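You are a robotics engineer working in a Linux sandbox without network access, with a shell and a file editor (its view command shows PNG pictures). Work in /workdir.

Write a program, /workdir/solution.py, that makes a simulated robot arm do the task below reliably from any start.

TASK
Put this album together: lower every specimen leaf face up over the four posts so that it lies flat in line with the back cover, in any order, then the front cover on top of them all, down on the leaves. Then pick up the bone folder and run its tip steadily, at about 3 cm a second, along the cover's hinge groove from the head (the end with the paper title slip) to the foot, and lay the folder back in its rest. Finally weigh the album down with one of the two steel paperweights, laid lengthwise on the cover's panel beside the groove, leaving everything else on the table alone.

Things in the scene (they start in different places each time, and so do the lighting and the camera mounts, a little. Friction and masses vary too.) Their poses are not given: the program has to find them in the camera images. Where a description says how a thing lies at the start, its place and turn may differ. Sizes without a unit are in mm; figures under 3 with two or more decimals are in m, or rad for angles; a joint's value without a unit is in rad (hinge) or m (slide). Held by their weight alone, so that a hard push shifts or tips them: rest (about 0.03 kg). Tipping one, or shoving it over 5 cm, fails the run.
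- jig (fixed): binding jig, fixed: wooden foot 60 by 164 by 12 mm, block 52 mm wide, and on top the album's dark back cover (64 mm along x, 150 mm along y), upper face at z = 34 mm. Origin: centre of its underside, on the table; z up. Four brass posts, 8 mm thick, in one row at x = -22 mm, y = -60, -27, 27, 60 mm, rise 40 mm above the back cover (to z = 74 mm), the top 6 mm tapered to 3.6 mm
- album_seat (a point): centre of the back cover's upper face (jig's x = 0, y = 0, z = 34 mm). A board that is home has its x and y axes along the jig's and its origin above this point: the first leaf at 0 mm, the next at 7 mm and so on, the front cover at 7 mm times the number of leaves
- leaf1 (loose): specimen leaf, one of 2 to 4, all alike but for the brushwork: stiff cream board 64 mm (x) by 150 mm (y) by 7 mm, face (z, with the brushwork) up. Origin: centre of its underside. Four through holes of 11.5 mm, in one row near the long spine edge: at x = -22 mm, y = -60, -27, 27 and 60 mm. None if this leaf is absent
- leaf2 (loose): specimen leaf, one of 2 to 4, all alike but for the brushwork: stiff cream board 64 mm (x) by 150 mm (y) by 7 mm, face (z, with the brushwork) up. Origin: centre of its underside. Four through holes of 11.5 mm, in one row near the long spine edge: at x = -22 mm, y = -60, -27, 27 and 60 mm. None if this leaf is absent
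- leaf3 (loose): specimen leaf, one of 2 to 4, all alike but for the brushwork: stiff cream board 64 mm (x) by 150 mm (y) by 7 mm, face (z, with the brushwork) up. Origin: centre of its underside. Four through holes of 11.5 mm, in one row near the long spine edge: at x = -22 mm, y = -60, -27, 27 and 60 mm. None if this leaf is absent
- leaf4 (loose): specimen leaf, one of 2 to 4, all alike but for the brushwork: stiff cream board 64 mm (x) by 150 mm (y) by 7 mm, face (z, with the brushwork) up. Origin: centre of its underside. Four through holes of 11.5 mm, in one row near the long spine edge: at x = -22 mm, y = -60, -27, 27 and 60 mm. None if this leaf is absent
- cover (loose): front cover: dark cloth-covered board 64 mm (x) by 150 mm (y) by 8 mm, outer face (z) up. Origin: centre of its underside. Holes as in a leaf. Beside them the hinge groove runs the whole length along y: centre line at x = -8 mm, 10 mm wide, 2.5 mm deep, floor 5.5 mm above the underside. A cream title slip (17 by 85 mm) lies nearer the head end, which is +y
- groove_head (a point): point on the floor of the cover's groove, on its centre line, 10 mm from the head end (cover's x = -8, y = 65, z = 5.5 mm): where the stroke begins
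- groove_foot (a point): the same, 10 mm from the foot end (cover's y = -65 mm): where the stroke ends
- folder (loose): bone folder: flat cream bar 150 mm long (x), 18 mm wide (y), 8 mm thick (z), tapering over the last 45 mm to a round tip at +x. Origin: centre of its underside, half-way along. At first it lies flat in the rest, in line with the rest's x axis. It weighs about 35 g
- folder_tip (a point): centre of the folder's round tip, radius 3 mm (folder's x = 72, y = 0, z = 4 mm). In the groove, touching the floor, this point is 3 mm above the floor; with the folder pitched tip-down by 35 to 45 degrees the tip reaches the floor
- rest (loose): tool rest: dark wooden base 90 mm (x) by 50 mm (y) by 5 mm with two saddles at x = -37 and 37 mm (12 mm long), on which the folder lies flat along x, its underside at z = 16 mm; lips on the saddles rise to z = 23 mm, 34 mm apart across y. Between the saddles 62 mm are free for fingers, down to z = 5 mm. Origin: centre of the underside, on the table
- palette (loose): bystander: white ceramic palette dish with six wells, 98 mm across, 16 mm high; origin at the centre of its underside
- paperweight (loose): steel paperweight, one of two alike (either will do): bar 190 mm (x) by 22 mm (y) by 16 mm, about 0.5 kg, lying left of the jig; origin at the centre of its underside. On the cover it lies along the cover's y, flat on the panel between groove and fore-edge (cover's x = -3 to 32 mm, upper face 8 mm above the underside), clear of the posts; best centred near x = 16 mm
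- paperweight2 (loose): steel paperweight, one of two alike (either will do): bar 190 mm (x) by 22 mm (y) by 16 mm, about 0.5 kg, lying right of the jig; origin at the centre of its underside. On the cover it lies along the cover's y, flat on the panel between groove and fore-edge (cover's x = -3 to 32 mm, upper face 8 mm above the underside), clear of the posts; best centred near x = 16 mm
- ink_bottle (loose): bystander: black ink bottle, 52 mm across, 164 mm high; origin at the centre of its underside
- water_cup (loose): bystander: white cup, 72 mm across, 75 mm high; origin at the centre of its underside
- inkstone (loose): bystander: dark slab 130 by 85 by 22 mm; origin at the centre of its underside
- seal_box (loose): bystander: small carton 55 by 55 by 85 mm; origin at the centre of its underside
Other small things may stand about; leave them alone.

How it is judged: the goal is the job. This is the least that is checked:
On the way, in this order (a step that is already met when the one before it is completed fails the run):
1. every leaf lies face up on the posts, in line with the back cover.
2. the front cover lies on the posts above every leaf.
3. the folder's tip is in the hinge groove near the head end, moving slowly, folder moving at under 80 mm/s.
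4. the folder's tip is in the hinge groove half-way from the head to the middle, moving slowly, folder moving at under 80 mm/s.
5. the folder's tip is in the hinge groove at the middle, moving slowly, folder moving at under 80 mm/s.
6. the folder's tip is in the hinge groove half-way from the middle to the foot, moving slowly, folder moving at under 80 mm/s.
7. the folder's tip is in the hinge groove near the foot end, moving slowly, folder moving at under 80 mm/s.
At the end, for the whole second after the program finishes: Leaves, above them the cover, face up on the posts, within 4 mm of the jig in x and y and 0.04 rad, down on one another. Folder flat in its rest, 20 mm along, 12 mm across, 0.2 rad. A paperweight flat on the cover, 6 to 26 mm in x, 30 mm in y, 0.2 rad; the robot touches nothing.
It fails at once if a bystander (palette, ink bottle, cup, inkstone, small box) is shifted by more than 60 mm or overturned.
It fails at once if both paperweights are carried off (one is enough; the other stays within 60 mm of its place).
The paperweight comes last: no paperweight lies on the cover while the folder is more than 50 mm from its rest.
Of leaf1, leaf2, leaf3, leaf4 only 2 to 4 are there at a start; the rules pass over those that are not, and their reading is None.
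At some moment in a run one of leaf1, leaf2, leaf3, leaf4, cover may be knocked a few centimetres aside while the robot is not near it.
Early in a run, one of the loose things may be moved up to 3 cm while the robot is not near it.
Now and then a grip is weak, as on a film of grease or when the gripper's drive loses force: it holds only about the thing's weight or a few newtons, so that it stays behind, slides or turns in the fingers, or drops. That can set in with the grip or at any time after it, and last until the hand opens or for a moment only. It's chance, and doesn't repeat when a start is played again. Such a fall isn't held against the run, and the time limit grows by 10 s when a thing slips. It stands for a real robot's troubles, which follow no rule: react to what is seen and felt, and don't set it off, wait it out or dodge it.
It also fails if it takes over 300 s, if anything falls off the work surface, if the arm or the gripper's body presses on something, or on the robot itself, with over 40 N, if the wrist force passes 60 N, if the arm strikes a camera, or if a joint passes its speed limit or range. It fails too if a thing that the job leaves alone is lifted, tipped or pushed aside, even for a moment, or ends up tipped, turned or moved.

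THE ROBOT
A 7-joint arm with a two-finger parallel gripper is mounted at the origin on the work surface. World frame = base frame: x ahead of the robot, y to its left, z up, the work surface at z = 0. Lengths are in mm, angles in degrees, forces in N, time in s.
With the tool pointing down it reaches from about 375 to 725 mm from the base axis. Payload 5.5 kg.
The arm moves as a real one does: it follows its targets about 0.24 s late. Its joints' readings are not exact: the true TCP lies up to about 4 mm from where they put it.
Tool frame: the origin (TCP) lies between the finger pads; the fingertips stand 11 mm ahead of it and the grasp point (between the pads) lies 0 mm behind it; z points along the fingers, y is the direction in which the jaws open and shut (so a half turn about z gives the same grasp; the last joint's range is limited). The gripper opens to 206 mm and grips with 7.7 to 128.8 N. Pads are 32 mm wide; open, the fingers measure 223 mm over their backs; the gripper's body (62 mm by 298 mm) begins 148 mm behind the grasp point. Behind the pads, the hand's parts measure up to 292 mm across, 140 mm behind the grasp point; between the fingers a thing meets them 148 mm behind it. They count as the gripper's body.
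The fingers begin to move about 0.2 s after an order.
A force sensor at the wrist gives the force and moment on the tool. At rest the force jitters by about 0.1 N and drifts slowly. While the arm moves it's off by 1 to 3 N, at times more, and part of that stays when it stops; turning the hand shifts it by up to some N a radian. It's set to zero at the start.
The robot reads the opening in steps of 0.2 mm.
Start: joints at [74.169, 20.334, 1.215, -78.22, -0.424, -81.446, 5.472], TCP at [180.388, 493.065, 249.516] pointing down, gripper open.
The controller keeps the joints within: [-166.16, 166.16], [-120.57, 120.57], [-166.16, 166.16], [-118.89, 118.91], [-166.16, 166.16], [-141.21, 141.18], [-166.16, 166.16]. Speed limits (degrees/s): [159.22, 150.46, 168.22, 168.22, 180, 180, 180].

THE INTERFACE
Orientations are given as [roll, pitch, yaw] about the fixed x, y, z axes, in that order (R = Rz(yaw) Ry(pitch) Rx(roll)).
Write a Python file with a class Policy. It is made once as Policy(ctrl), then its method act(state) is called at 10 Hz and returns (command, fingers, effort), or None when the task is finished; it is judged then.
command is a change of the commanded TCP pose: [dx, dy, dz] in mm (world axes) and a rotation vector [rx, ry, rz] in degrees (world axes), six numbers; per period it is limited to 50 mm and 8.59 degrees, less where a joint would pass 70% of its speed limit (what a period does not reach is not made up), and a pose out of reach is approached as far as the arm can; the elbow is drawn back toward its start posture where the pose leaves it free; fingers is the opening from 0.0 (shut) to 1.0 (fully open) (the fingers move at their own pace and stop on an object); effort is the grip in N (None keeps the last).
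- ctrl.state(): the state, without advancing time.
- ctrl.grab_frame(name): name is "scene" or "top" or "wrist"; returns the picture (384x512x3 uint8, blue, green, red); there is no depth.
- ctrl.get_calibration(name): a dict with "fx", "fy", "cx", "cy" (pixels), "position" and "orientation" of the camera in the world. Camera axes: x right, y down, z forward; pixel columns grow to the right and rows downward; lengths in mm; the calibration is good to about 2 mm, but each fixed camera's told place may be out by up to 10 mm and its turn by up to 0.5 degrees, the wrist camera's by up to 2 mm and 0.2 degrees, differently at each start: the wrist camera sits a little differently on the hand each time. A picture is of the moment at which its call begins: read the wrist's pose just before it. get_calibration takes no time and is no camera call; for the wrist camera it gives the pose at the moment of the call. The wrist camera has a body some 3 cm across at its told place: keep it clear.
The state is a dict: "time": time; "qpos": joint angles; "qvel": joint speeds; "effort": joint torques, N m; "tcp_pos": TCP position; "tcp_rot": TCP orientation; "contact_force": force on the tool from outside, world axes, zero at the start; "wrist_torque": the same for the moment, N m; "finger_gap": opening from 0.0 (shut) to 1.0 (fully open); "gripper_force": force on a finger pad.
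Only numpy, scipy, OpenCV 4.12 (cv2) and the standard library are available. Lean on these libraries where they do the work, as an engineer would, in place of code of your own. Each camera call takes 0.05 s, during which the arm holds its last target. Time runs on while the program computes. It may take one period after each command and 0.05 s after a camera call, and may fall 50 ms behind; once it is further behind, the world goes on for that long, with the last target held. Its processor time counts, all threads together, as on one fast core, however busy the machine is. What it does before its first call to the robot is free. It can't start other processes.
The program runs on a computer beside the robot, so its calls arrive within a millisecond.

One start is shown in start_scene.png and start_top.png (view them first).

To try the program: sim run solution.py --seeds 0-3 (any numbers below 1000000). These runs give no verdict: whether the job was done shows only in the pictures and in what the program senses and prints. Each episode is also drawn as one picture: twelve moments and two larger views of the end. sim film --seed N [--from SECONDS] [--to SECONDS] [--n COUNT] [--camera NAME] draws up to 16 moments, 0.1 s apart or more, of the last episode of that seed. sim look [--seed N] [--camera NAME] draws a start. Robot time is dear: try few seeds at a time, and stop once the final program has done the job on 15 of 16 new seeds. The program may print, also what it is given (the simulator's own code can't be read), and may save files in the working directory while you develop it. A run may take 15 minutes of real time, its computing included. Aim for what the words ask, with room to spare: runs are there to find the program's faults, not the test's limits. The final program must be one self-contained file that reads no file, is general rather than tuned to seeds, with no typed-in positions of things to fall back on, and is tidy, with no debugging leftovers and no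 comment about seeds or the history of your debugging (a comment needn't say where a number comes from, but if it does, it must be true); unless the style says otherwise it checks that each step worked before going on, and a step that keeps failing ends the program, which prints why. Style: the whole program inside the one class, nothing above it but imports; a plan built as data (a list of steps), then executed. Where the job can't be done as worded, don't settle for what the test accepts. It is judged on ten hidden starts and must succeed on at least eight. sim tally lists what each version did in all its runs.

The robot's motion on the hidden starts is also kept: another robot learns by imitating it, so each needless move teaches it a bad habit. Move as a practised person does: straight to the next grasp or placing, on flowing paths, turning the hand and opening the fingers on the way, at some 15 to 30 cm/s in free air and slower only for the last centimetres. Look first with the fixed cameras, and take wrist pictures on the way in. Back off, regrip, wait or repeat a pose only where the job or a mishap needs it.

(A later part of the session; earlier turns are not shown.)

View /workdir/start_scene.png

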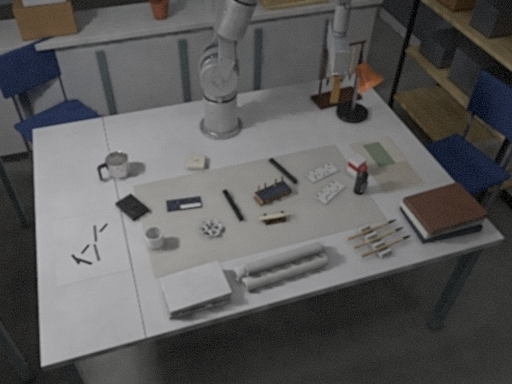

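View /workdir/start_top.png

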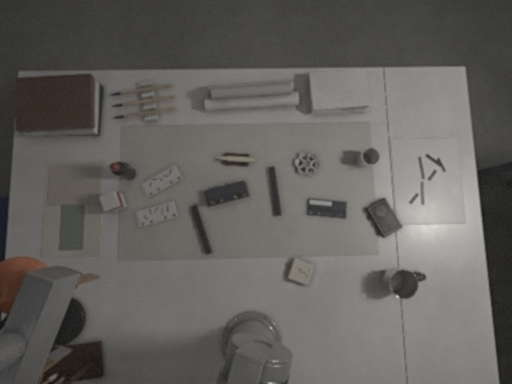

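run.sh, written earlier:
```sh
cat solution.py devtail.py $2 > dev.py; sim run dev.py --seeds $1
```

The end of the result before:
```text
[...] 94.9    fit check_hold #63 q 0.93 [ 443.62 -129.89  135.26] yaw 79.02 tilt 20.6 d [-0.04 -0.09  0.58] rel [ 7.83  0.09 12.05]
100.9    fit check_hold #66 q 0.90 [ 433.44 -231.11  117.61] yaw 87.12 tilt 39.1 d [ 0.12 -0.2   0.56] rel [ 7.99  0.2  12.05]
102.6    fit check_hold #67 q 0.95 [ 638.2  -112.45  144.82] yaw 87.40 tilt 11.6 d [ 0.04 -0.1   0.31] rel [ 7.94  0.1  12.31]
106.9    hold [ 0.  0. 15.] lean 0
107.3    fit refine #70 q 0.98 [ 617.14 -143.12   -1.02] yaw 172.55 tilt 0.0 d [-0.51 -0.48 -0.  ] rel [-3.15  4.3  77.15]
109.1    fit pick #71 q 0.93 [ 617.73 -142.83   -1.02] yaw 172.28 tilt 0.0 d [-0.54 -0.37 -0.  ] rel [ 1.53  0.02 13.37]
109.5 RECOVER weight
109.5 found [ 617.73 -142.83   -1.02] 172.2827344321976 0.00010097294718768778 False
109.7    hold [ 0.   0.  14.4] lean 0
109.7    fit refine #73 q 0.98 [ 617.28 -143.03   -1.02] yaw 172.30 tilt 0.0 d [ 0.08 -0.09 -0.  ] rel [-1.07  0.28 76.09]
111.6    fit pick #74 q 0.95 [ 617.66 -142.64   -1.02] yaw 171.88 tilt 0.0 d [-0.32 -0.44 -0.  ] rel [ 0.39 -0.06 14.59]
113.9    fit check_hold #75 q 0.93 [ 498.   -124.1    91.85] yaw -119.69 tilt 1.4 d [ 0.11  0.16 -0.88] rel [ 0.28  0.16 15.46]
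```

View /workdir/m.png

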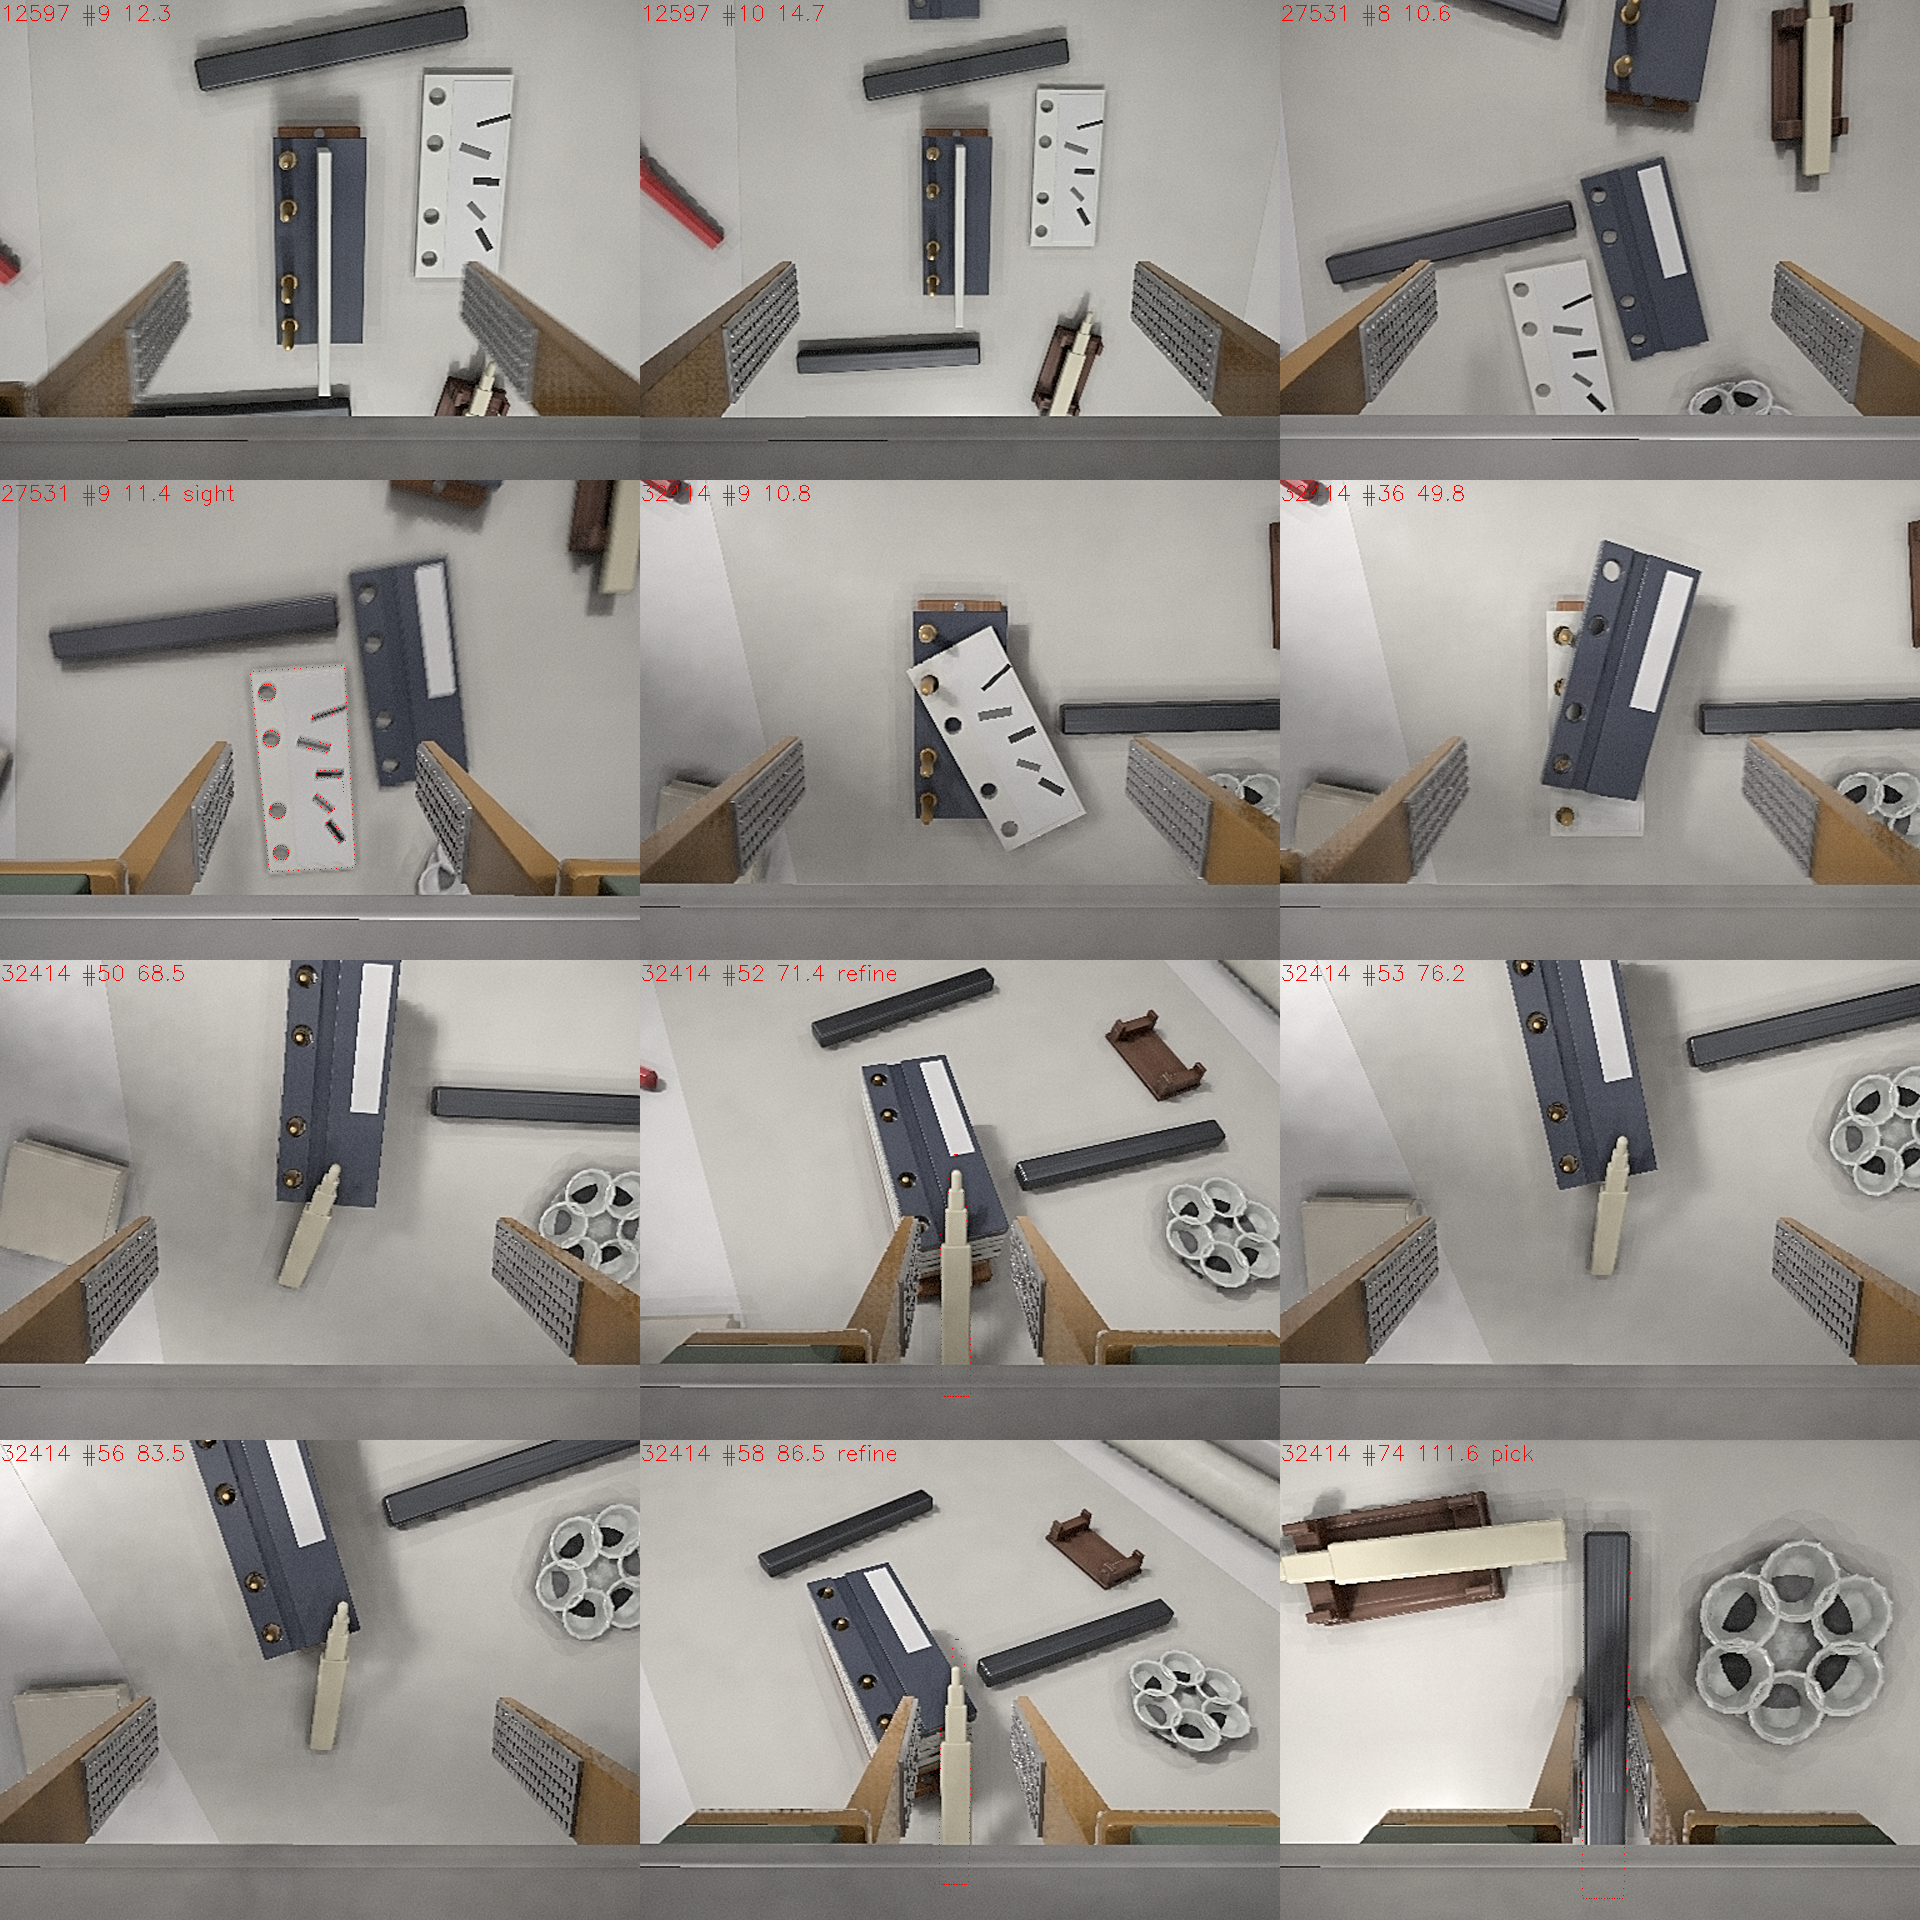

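```bash
cd /workdir && cat -n solution.py | sed -n 1,520p
```

```bash
cd /workdir && cat -n solution.py | sed -n '520,$p'
```

```bash
cd /workdir && cat devtail.py drop.py run.sh ed.py show.py; sim tally
```

```text
     1	from types import SimpleNamespace
     2	
     3	import cv2
     4	import numpy as np
     5	from scipy import fft
     6	from scipy.spatial.transform import Rotation
     7	
     8	
     9	class Policy:
    10	    """Binds the album: threads the boards, creases the hinge, weighs it down.
    11	
    12	    The top camera gives the layout and the wrist camera refines each pose on
    13	    the way in, both by matching models of the things' edges. Motion is a sum
    14	    of overlapping smooth strokes, so a correction blends into a running move.
    15	    Steps are generators that yield once per control period.
    16	
    17	    Units are mm, degrees, N and s. A "T" is a 4x4 pose; a hand target is
    18	    [x, y, z, roll, pitch, yaw].
    19	    """
    20	
    21	    class Mishap(Exception):
    22	        """A step did not work."""
    23	
    24	    # The hand.
    25	    OPENING = 206.0
    26	    FINGERTIP = 11.0
    27	    SPEED, ACCELERATION, TURN_RATE = 290.0, 1000.0, 70.0
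    28	    WRIST_RANGE = 160.0
    29	    NEAREST, FARTHEST = 380.0, 760.0
    30	    ACROSS, UP, ALL = [0, 1, 3, 4, 5], [2], [0, 1, 2, 3, 4, 5]
    31	
    32	    # The things.
    33	    HOLES = (-60.0, -27.0, 27.0, 60.0)
    34	    SEAT, POST_TOP, LEAF, SADDLE = 34.0, 74.0, 7.0, 16.0
    35	    GROOVE_X, GROOVE_END, GROOVE_FLOOR = -8.0, 65.0, 5.5
    36	    TIP, TIP_RADIUS = (72.0, 0.0, 4.0), 3.0
    37	    BOTTLE_TOP, CAP_RADIUS = 164.0, 17.0
    38	    # size: length, width, height; along: yaw of the length in the thing's frame;
    39	    # bite: fingertips above the underside; shift: how far off centre it may be held.
    40	    KINDS = {
    41	        "leaf": dict(size=(150, 64, 7), along=90, bite=1.3, shift=40, grip=15.0),
    42	        "cover": dict(size=(150, 64, 8), along=90, bite=1.6, shift=40, grip=15.0),
    43	        "folder": dict(size=(150, 18, 8), along=0, bite=1.6, shift=8, grip=70.0),
    44	        "weight": dict(size=(190, 22, 16), along=0, bite=4.0, shift=16, grip=50.0),
    45	    }
    46	
    47	    CRUISE = 110.0
    48	    STROKE_SPEED, STROKE_PITCH, STROKE_FORCE = 30.0, 40.0, 7.0
    49	    # The arm is stiff: while a thing stands on something, only a grip that can slip limits the force.
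    50	    CLOSING_GRIP, PLACING_GRIP, MOST_FORCE = 10.0, 15.0, 42.0
    51	    TRIES = 5
    52	
    53	    # How far a fit may move a pose: x, y, z, and about x, y, z.
    54	    FLAT = (20, 20, 0.05, 0.01, 0.01, 10)
    55	    LEVEL = (20, 20, 10, 0.01, 0.01, 10)
    56	    FREE = (20, 20, 20, 20, 20, 10)
    57	
    58	    def __init__(self, ctrl):
    59	        self.ctrl = ctrl
    60	        self.models = self.edge_models()
    61	        self.state = ctrl.state()
    62	        self.sent = self.target_of(self.tool())
    63	        self.home = self.sent.copy()
    64	        self.command, self.goal, self.moves = self.sent.copy(), self.sent.copy(), []
    65	        self.opening, self.effort = self.OPENING, None
    66	        self.forces, self.easing = [], False
    67	        self.camera_fixes, self.table_heights = [], []
    68	        self.top_fix = np.zeros(3)
    69	        self.things, self.held = [], None
    70	        self.jig = self.rest = self.bottle = self.groove = None
    71	        self.stacked, self.creased = 0, False
    72	        self.program = self.execute()
    73	
    74	    def act(self, state):
    75	        self.state = state
    76	        self.forces = self.forces[-3:] + [state["contact_force"][2]]
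    77	        if next(self.program, "finished") == "finished":
    78	            return None
    79	        return self.advance(), self.opening / self.OPENING, self.effort
    80	
    81	    # ------------------------------------------------------------------ plan
    82	
    83	    def make_plan(self):
    84	        """The job as a list of (step, thing)."""
    85	        leaves = sorted((t for t in self.things if t.kind == "leaf"), key=lambda t: t.T[1, 3])
    86	        cover, folder = self.only("cover"), self.only("folder")
    87	        weight = min((t for t in self.things if t.kind == "weight"), key=self.awkwardness)
    88	        plan = [(self.measure_jig, leaves[0])]
    89	        for board in leaves + [cover]:
    90	            plan += [(self.pick, board), (self.thread, board)]
    91	        plan += [(self.pick, folder), (self.crease, folder), (self.lay_in_rest, folder)]
    92	        plan += [(self.pick, weight), (self.weigh_down, weight)]
    93	        return plan
    94	
    95	    def execute(self):
    96	        """Runs the plan; after a mishap, finds the thing again and redoes its steps."""
    97	        try:
    98	            self.survey()
    99	            plan, index = self.make_plan(), 0
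   100	            while index < len(plan):
   101	                step, thing = plan[index]
   102	                try:
   103	                    if not thing.done:
   104	                        yield from step(thing)
   105	                    index += 1
   106	                except self.Mishap as why:
   107	                    print(f"{self.state['time']:.1f} s: {step.__name__} {thing.kind}: {why}")
   108	                    thing.failures += 1
   109	                    if thing.failures >= self.TRIES or step == self.measure_jig:
   110	                        raise self.Mishap(f"{step.__name__} keeps failing ({why})")
   111	                    yield from self.recover(thing)
   112	                    index = plan.index((self.pick, thing))
   113	            print(f"{self.state['time']:.1f} s: album of {self.stacked} leaves finished")
   114	        except self.Mishap as why:
   115	            print(f"{self.state['time']:.1f} s: giving up: {why}")
   116	            self.halt()
   117	        yield from self.until(lambda: not self.moves)
   118	
   119	    def only(self, kind):
   120	        return next(t for t in self.things if t.kind == kind)
   121	
   122	    def awkwardness(self, weight):
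   123	        """Length of the trip to fetch a paperweight, plus a penalty for close neighbours."""
   124	        here = weight.T[:3, 3]
   125	        trip = np.linalg.norm(here - self.rest[:3, 3]) + np.linalg.norm(here - self.jig[:3, 3])
   126	        edges = [self.apply(self.jig, self.models["jig"][:, :3]),
   127	                 self.apply(self.rest, self.models["folder in rest"][:, :3])]
   128	        local = abs(self.apply(np.linalg.inv(weight.T), np.vstack(edges)))
   129	        room = np.hypot(np.maximum(local[:, 0] - 16, 0), local[:, 1]).min()
   130	        return trip + 30 * max(0.0, 50 - room)
   131	
   132	    # ----------------------------------------------------------------- steps
   133	
   134	    def measure_jig(self, first):
   135	        """Passes over the jig on the way to the first leaf and measures it."""
   136	        rough, fits = self.jig, []
   137	        over = self.target_of(rough @ self.pose(z=self.CRUISE + 10, roll=180, yaw=90))
   138	        onward = self.hover_over(first)
   139	        through = np.dot(over[:2] - self.command[:2], onward[:2] - over[:2]) > 0
   140	        self.opening = 92.0
   141	        self.go(over)
   142	        yield from self.until(lambda: self.to_go() < 30)
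   143	        if through:
   144	            self.go(onward, self.ACROSS)
   145	        for tick in range(35):
   146	            yield
   147	            away = np.linalg.norm(self.state["tcp_pos"][:2] - over[:2])
   148	            if away < 45:
   149	                view = self.look()
   150	                self.calibrate(view)
   151	                T = fits[-1] if fits else self.search_near(view, "jig", rough, 40, 12)
   152	                T, quality = self.fit(self.channel(view, "jig"), view, self.models["jig"], T, self.LEVEL)
   153	                if quality > 0.65 and abs(T[2, 3]) < 8:
   154	                    fits.append(T)
   155	            if len(fits) == (4 if through else 3) or (fits and away > 45):
   156	                break
   157	            if not fits and tick == 8:
   158	                self.go(over)
   159	        if not fits:
   160	            raise self.Mishap("the wrist camera does not see the jig")
   161	        centre = np.mean([T[:3, 3] for T in fits[-2:]], 0)
   162	        turn = np.median([self.yaw_of(np.linalg.inv(rough) @ T) for T in fits])
   163	        self.jig = self.pose(*centre, yaw=self.yaw_of(rough) + turn)
   164	        self.table_heights.append(centre)
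   165	        self.top_fix[:2] = centre[:2] - rough[:2, 3]
   166	        for T in [t.T for t in self.things] + [self.rest]:
   167	            T[:3, 3] += self.top_fix
   168	
   169	    def pick(self, thing):
   170	        """Flies to a thing, refines its pose on the way down and grips it."""
   171	        length, width, height = thing.size
   172	        hover = self.hover_over(thing)
   173	        trip = np.linalg.norm(hover[:2] - self.command[:2])
   174	        self.opening, self.effort = width + 28.0, self.CLOSING_GRIP
   175	        self.go(hover, self.UP)
   176	        yield from self.until(lambda: self.command[2] > self.POST_TOP + self.FINGERTIP + 6)
   177	        self.go(hover, self.ACROSS)
   178	        if self.bottle is not None and np.linalg.norm(self.bottle[:2] - hover[:2]) < 300:
   179	            self.track_bottle()
   180	        yield from self.until(lambda: self.to_go() < min(45.0, trip / 4 + 5))
   181	        if thing.flat:
   182	            self.go_z(thing.T[2, 3] + 85)
   183	        yield from self.until(lambda: self.off_by() < 45 and self.turned_by() < 20)
   184	
   185	        view = self.look()
   186	        if not self.sight(thing, view):
   187	            raise self.Mishap("it is not where it was")
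   188	        hold = self.choose_grasp(thing, view)
   189	        grasp = self.grasp_target(thing, hold)
   190	        self.go(grasp, self.ACROSS)
   191	        self.go_z(grasp[2] + 45)
   192	        yield from self.until(lambda: self.off_by() < 9 and self.turned_by() < 6)
   193	
   194	        view = self.look()
   195	        self.calibrate(view)
   196	        self.refine(thing, view)
   197	        grasp = self.grasp_target(thing, hold)
   198	        self.opening = width + 13.0
   199	        self.go(grasp, self.ACROSS)
   200	        self.go_z(grasp[2] + height + 8)
   201	        yield from self.align(3.5)
   202	        yield from self.until(lambda: self.command[2] < self.goal[2] + 12)
   203	        left = yield from self.lower(grasp[2], 40.0)
   204	        if left > 2.5:
   205	            raise self.Mishap("the fingers came down on something")
   206	
   207	        self.opening = 0.0
   208	        self.nudge([0, 0, 0.3])
   209	        yield from self.until(lambda: self.state["gripper_force"] > 0.7 * self.CLOSING_GRIP
   210	                              and self.gap() < width + 4, 1.0)
   211	        if abs(self.gap() - width) > 4:
   212	            raise self.Mishap(f"the fingers closed to {self.gap():.0f} mm")
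   213	        view = self.look()
   214	        T, quality = self.fit_thing(thing, view, thing.T, self.freedom(thing))
   215	        if quality < 0.5:
   216	            raise self.Mishap("it does not sit right in the fingers")
   217	        if thing.kind == "leaf":
   218	            thing.model = np.vstack([self.models["leaf"], self.brushwork(view, T)])
   219	        thing.T, thing.in_hand = T, np.linalg.inv(view.tool) @ T
   220	        if not thing.along:
   221	            # The pads centre and align a narrow bar better than the camera sees it.
   222	            thing.in_hand[:3, :3], thing.in_hand[1, 3] = hold[:3, :3].T, 0.0
   223	        self.held = thing
   224	
   225	    def thread(self, board):
   226	        """Carries a board to the jig and lowers it over the posts."""
   227	        seat = self.seat_of(board)
   228	        rise = self.jig[2, 3] + self.POST_TOP - seat[2, 3]
   229	        yield from self.carry(board, seat, rise + 22)
   230	        self.go_z(self.hand_for(board, seat)[2] + rise + 7)
   231	        yield from self.align(3.0)
   232	        left = yield from self.lower(self.hand_for(board, seat)[2] + 0.6, 65.0)
   233	        if left > 3.5:
   234	            raise self.Mishap(f"it stuck {left:.0f} mm above its seat")
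   235	        yield from self.release(board)
   236	
   237	    def crease(self, folder):
   238	        """Draws the folder's tip along the groove, pressing on its floor."""
   239	        if self.creased:
   240	            return
   241	        self.groove = self.only("cover").T
   242	        head = self.folder_in_groove(self.GROOVE_END)
   243	        yield from self.carry(folder, head, self.POST_TOP + 14 - self.apply(head, self.TIP)[2])
   244	        yield from self.until(lambda: self.off_by() < 15 and self.turned_by() < 5)
   245	        free = yield from self.touch_groove(folder)
   246	
   247	        floor, pressed = self.state["tcp_pos"][2], []
   248	        end = self.hand_for(folder, self.folder_in_groove(-self.GROOVE_END - 2))
   249	        self.go(end, self.ACROSS, self.STROKE_SPEED, steady=True)
   250	        for _ in range(len(self.moves[-1]) + 2):
   251	            pressed.append(np.mean(self.forces[-2:]) - free)
   252	            tip = self.apply(np.linalg.inv(self.groove) @ self.tool() @ folder.in_hand, self.TIP)
   253	            aside = np.clip(0.12 * (self.GROOVE_X - tip[0]), -0.2, 0.2)
   254	            up = np.clip(0.04 * (pressed[-1] - self.STROKE_FORCE), -0.3, 0.4)
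   255	            self.nudge(self.groove[:3, :3] @ [aside, 0, up])
   256	            if self.state["tcp_pos"][2] < floor - 7:
   257	                raise self.Mishap("the tip lost the groove's floor")
   258	            yield from self.tick()
   259	        if np.median(pressed) < self.STROKE_FORCE / 2:
   260	            raise self.Mishap("the tip did not press on the groove's floor")
   261	        self.check_hold(folder)
   262	        tip = self.apply(np.linalg.inv(self.groove) @ self.pose(*self.goal) @ folder.in_hand, self.TIP)
   263	        if np.hypot(tip[0] - self.GROOVE_X, tip[1] + self.GROOVE_END) > 8:
   264	            raise self.Mishap("the tip did not reach the foot")
   265	        self.creased = True
   266	
   267	    def lay_in_rest(self, folder):
   268	        """Lays the folder back on the saddles."""
   269	        seat = self.seat_of(folder)
   270	        yield from self.carry(folder, seat, 35.0)
   271	        self.effort = self.PLACING_GRIP
   272	        self.go_z(self.hand_for(folder, seat)[2] + 16)
   273	        yield from self.align(3.5)
   274	        left = yield from self.lower(self.hand_for(folder, seat)[2] + 0.6, 35.0, 10.0)
   275	        if left > 5:
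   276	            raise self.Mishap("it came down on something")
   277	        yield from self.release(folder)
   278	
   279	    def weigh_down(self, weight):
   280	        """Lays the paperweight on the cover's panel."""
   281	        seat = self.seat_of(weight)
   282	        yield from self.carry(weight, seat, self.POST_TOP + 18 - seat[2, 3])
   283	        yield from self.align(4.0)
   284	        self.effort = self.PLACING_GRIP
   285	        self.go_z(self.hand_for(weight, seat)[2] + 4, 90.0)
   286	        yield from self.until(lambda: self.command[2] < self.goal[2] + 3)
   287	        left = yield from self.lower(self.hand_for(weight, seat)[2] + 0.3, 9.0, 12.0)
   288	        if left > 4:
   289	            raise self.Mishap("it came down on something")
   290	        yield from self.release(weight)
   291	
   292	    # -------------------------------------------------------- parts of steps
   293	
   294	    def carry(self, thing, seat, above):
   295	        """Lifts the held thing and takes it to a point above its seat."""
   296	        over = self.hand_for(thing, seat) + [0, 0, above, 0, 0, 0]
   297	        lowest = self.apply(self.pose(*self.command) @ thing.in_hand, self.corners(thing))[:, 2].min()
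   298	        clear = self.command[2] + self.POST_TOP - lowest
   299	        near_posts = np.linalg.norm(self.command[:2] - self.jig[:2, 3]) < 230
   300	        start = self.state["tcp_pos"][2]
   301	        self.go_z(max(over[2], clear + 16))
   302	        yield from self.until(lambda: self.state["tcp_pos"][2] > start + 0.3 or self.effort == thing.grip)
   303	        self.effort = thing.grip
   304	        yield from self.until(lambda: self.command[2] > clear + (2 if near_posts else -30))
   305	        self.go(over, self.ACROSS)
   306	        yield from self.until(lambda: self.to_go() < 50 and self.turned_by() < 25)
   307	        self.check_hold(thing)
   308	        over = self.hand_for(thing, seat) + [0, 0, above, 0, 0, 0]
   309	        self.go(over, self.ACROSS)
   310	        yield from self.until(lambda: self.to_go() < 20 and self.turned_by() < 15)
   311	        self.go(over, self.UP)
   312	
   313	    def touch_groove(self, folder):
   314	        """Sets the tip down at the groove's head; returns the force read just before it touched."""
   315	        def aim():
   316	            # Tilting the hand changes the arm's errors, so the cover is measured anew.
   317	            T, quality = self.fit_thing(self.only("cover"), self.look(), self.groove, (4, 4, 2, 0.01, 0.01, 1))
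   318	            if quality > 0.5:
   319	                self.groove = T
   320	            target = self.hand_for(folder, self.folder_in_groove(self.GROOVE_END))
   321	            self.go(target, self.ACROSS)
   322	            return target[2]
   323	
   324	        z = aim()
   325	        self.go_z(z + 4, 90.0)
   326	        yield from self.until(lambda: self.command[2] < z + 4.5)
   327	        self.go_z(z - 8, 7.0, steady=True)
   328	        yield from self.until(lambda: self.state["tcp_pos"][2] < z + 7)
   329	        aim()
   330	        yield from self.tick()
   331	        free = np.median(self.forces)
   332	        yield from self.until(lambda: self.forces[-1] - free > 2.5 or not self.moves)
   333	        if self.forces[-1] - free <= 2.5:
   334	            raise self.Mishap("the tip did not meet the groove's floor")
   335	        self.halt(0.6)
   336	        return free
   337	
   338	    def check_hold(self, thing):
   339	        """Measures whether the thing has moved between the pads, and allows for it."""
   340	        view = self.look(hide_held=False)
   341	        expected = view.tool @ thing.in_hand
   342	        sigma = (0.3, 8, 4, 8, 0.1, 0.2) if thing.along else (8, 0.3, 2, 0.1, 3, 0.2)
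   343	        T, quality = self.fit_thing(thing, view, expected, sigma)
   344	        if quality < 0.35:
   345	            raise self.Mishap("it has turned in the fingers")
   346	        moved = self.apply(T, self.corners(thing)) - self.apply(expected, self.corners(thing))
   347	        if abs(moved[:, :2]).max() > 1.5 or abs(moved[:, 2]).max() > (3 if thing.along else 6):
   348	            thing.in_hand = np.linalg.inv(view.tool) @ T
   349	
   350	    def release(self, thing):
   351	        """Lets go, rises, and checks on the way up that the thing lies as it should."""
   352	        self.held = None
   353	        thing.T = self.tool() @ thing.in_hand
   354	        self.opening = thing.size[1] + 11.0
   355	        yield from self.until(lambda: self.gap() > thing.size[1] + 1.5, 1.0)
   356	        start = self.state["tcp_pos"][2]
   357	        self.go_z(max(self.CRUISE, start + 55))
   358	        yield from self.until(lambda: self.state["tcp_pos"][2] > start + 22)
   359	        sigma = (5, 5, 5, 3, 1, 3) if thing.along else self.FLAT
   360	        T, quality = self.fit_thing(thing, self.look(), thing.T, sigma)
   361	        if quality < 0.45 or not self.accept(thing, T):
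   362	            raise self.Mishap("it does not lie as it should")
   363	
   364	    def accept(self, thing, T):
   365	        """Books the thing as done if this pose is its place."""
   366	        seat = self.seat_of(thing)
   367	        off = np.linalg.inv(seat) @ T
   368	        across = (3.0, 3.0) if thing.along else (12.0, 7.0)
   369	        height = 3.5 if thing.along else 7.0
   370	        if ((abs(off[:2, 3]) > across).any() or abs(off[2, 3]) > height
   371	                or self.tilt_of(off) > 4 or abs(off[1, 0]) > (0.035 if thing.along else 0.12)):
   372	            return False
   373	        if thing.kind == "leaf":
   374	            self.jig[2, 3] += off[2, 3] / (self.stacked + 1.3)
   375	        thing.T = self.pose(*T[:2, 3], self.seat_of(thing)[2, 3], yaw=self.yaw_of(T))
   376	        thing.done = thing.kind != "folder" or self.creased
   377	        self.stacked += thing.kind == "leaf"
   378	        return True
   379	
   380	    def seat_of(self, thing):
   381	        """Where a thing belongs."""
   382	        if thing.kind == "folder":
   383	            return self.rest @ self.pose(z=self.SADDLE)
   384	        if thing.kind == "weight":
   385	            cover = self.only("cover")
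   386	            seats = [cover.T @ self.pose(16, 0, cover.size[2], yaw=yaw) for yaw in (90, -90)]
   387	            return max(seats, key=lambda T: T[:2, 0] @ thing.T[:2, 0])
   388	        return self.jig @ self.pose(z=self.SEAT + self.LEAF * self.stacked)
   389	
   390	    def folder_in_groove(self, y):
   391	        """The folder's pose with its tip on the groove's floor, its tail leaning off the posts."""
   392	        at = self.pose(self.GROOVE_X, y, self.GROOVE_FLOOR + self.TIP_RADIUS,
   393	                       pitch=self.STROKE_PITCH, yaw=94)
   394	        return self.groove @ at @ self.pose(*-np.array(self.TIP))
   395	
   396	    def hand_for(self, thing, T):
   397	        """The hand target that brings the held thing to a pose."""
   398	        return self.target_of(T @ np.linalg.inv(thing.in_hand))
   399	
   400	    # -------------------------------------------------------------- grasping
   401	
   402	    def hold_pose(self, thing, flip, shift=0.0, lean=0.0):
   403	        """The hand's pose in the thing's frame."""
   404	        bite = -6.0 if thing.kind == "folder" and self.in_rest(thing) else thing.bite
   405	        bite -= 0.6 * min(thing.failures, 2)
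   406	        z = bite + self.FINGERTIP * np.cos(np.radians(lean)) + 16 * abs(np.sin(np.radians(lean)))
   407	        return (self.pose(yaw=thing.along) @ self.pose(shift, 0, z, pitch=lean)
   408	                @ self.pose(roll=180, yaw=flip))
   409	
   410	    def in_rest(self, folder):
   411	        off = np.linalg.inv(self.seat_of(folder)) @ folder.T
   412	        return folder.flat and (abs(off[:3, 3]) < (20, 12, 8)).all()
   413	
   414	    def choose_flip(self, thing):
   415	        """Which of the two equal grasps needs less turning and keeps the wrist in range."""
   416	        def cost(flip):
   417	            hold = self.hold_pose(thing, flip)
   418	            ends = [self.target_of(T @ hold) for T in (thing.T, self.seat_of(thing))]
   419	            twist = max(abs(e[5] - np.degrees(np.arctan2(e[1], e[0]))) for e in ends)
   420	            return (abs(ends[0][5] - self.goal[5]) + abs(ends[1][5] - ends[0][5])
   421	                    + 1000 * (twist > self.WRIST_RANGE))
   422	        return min((0, 180), key=cost)
   423	
   424	    def hover_over(self, thing):
   425	        hover = self.target_of(thing.T @ self.hold_pose(thing, self.choose_flip(thing)))
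   426	        hover[2] = max(self.CRUISE, hover[2] + 70)
   427	        return hover
   428	
   429	    def choose_grasp(self, thing, view):
   430	        """The most central, upright grasp with room for the fingers and the hand's body."""
   431	        length, width, _ = thing.size
   432	        along, out = np.meshgrid(np.arange(-64.0, 65), np.arange(width / 2 + 4, width / 2 + 20))
   433	        clutter = 0.0
   434	        for side in (1, -1):
   435	            points = np.dstack([along, side * out, np.full_like(along, 4.0)])
   436	            uv = self.project(view, self.apply(thing.T @ self.pose(yaw=thing.along), points))
   437	            slope = abs(np.gradient(np.log(self.sample(view.grey, uv) + 10), axis=1))
   438	            clutter += ((slope > 0.07) & (self.sample(view.free, uv, cv2.INTER_NEAREST) > 0)).sum(0)
   439	        flip = self.choose_flip(thing)
   440	        obstacles = [(self.jig, (32, 82), self.support_under(thing, self.jig) - 3),
   441	                     (self.jig @ self.pose(-22), (5, 65), self.POST_TOP)]
   442	        obstacles += [(t.T @ self.pose(yaw=t.along), np.divide(t.size[:2], 2), t.T[2, 3] + t.size[2] - 2)
   443	                      for t in self.things if t is not thing and not t.done]
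   444	
   445	        def cost(option):
   446	            shift, lean = option
   447	            price = abs(shift) + 4 * abs(lean)
   448	            if thing.kind != "folder":
   449	                price += 0.5 * clutter[abs(along[0] - shift) < 21].sum()
   450	            hand = thing.T @ self.hold_pose(thing, flip, shift, lean)
   451	            fingers = self.apply(hand, [(x, side * (width / 2 + y), self.FINGERTIP)
   452	                                        for x in (-18, -6, 6, 18) for y in (4, 10, 16) for side in (1, -1)])
   453	            price += 300 * sum(self.inside(fingers, *obstacle) for obstacle in obstacles)
   454	            if self.bottle is not None:
   455	                x, y, z = self.apply(np.linalg.inv(hand), self.bottle + self.top_fix)
   456	                room = np.hypot(max(abs(x) - 31, 0), max(abs(y) - 149, 0)) - self.CAP_RADIUS
   457	                price += 20 * max(0.0, 14 - room) * (z < -125)
   458	            return price
   459	
   460	        options = [(s, l) for s in range(-thing.shift, thing.shift + 1, 8) for l in (0, 7, -7, 14, -14)]
   461	        return self.hold_pose(thing, flip, *min(options, key=cost))
   462	
   463	    def grasp_target(self, thing, hold):
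   464	        """The hand target for a grasp, with the fingertips kept off the table."""
   465	        hand = thing.T @ hold
   466	        half = thing.size[1] / 2 + 14
   467	        tips = self.apply(hand, [(x, y, self.FINGERTIP) for x in (-16, 16) for y in (-half, half)])
   468	        hand[2, 3] += max(0.0, self.table_at(hand) + 0.8 - tips[:, 2].min()) * (not thing.flat)
   469	        if np.linalg.norm(hand[:2, 3]) > self.FARTHEST:
   470	            raise self.Mishap("it is out of reach")
   471	        return self.target_of(hand)
   472	
   473	    def table_at(self, T):
   474	        """The table's height near a pose, as the arm's own readings have it."""
   475	        known = np.array(self.table_heights)
   476	        nearness = 1 / (((known[:, :2] - T[:2, 3]) ** 2).sum(1) + 50 ** 2)
   477	        return np.average(known[:, 2], weights=nearness)
   478	
   479	    # -------------------------------------------------------------- recovery
   480	
   481	    def recover(self, thing):
   482	        """Frees the hand and finds out where the thing now lies."""
   483	        if thing.stayed:
   484	            thing.stayed = False
   485	            return
   486	        self.halt()
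   487	        if self.held is not None:
   488	            yield from self.put_back(thing)
   489	        self.opening = max(self.gap(), thing.size[1] + 11.0)
   490	        yield from self.until(lambda: self.gap() > self.opening - 3, 1.0)
   491	        for height in (150.0, 270.0):
   492	            spot = self.goal.copy()
   493	            spot[:5] = *thing.T[:2, 3], height, 180, 0
   494	            self.go(spot, self.UP)
   495	            yield from self.until(lambda: self.command[2] > 120)
   496	            self.opening = 170.0
   497	            self.go(spot, self.ACROSS)
   498	            yield from self.align(3.0, self.ALL)
   499	            if self.hunt(thing, self.look(), height):
   500	                self.accept(thing, thing.T)
   501	                return
   502	        self.go(self.home)
   503	        yield from self.align(6.0, self.ALL)
   504	        for T in self.survey_for(self.look("top"), thing.kind, 3):
   505	            T[:3, 3] += self.top_fix
   506	            if not self.belongs_to_another(thing, T):
   507	                T[2, 3] = self.support_under(thing, T)
   508	                thing.T, thing.flat = T, True
   509	                return
   510	        raise self.Mishap(f"the {thing.kind} cannot be found")
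   511	
   512	    def put_back(self, thing):
   513	        """Sets a badly held thing down where it was picked up."""
   514	        spot = self.hand_for(thing, thing.T)
   515	        self.effort = self.PLACING_GRIP
   516	        try:
   517	            self.go_z(self.POST_TOP + 85)
   518	            yield from self.until(lambda: self.command[2] > self.POST_TOP + 75)
   519	            self.go(spot, self.ACROSS)
   520	            yield from self.align(6.0)
```

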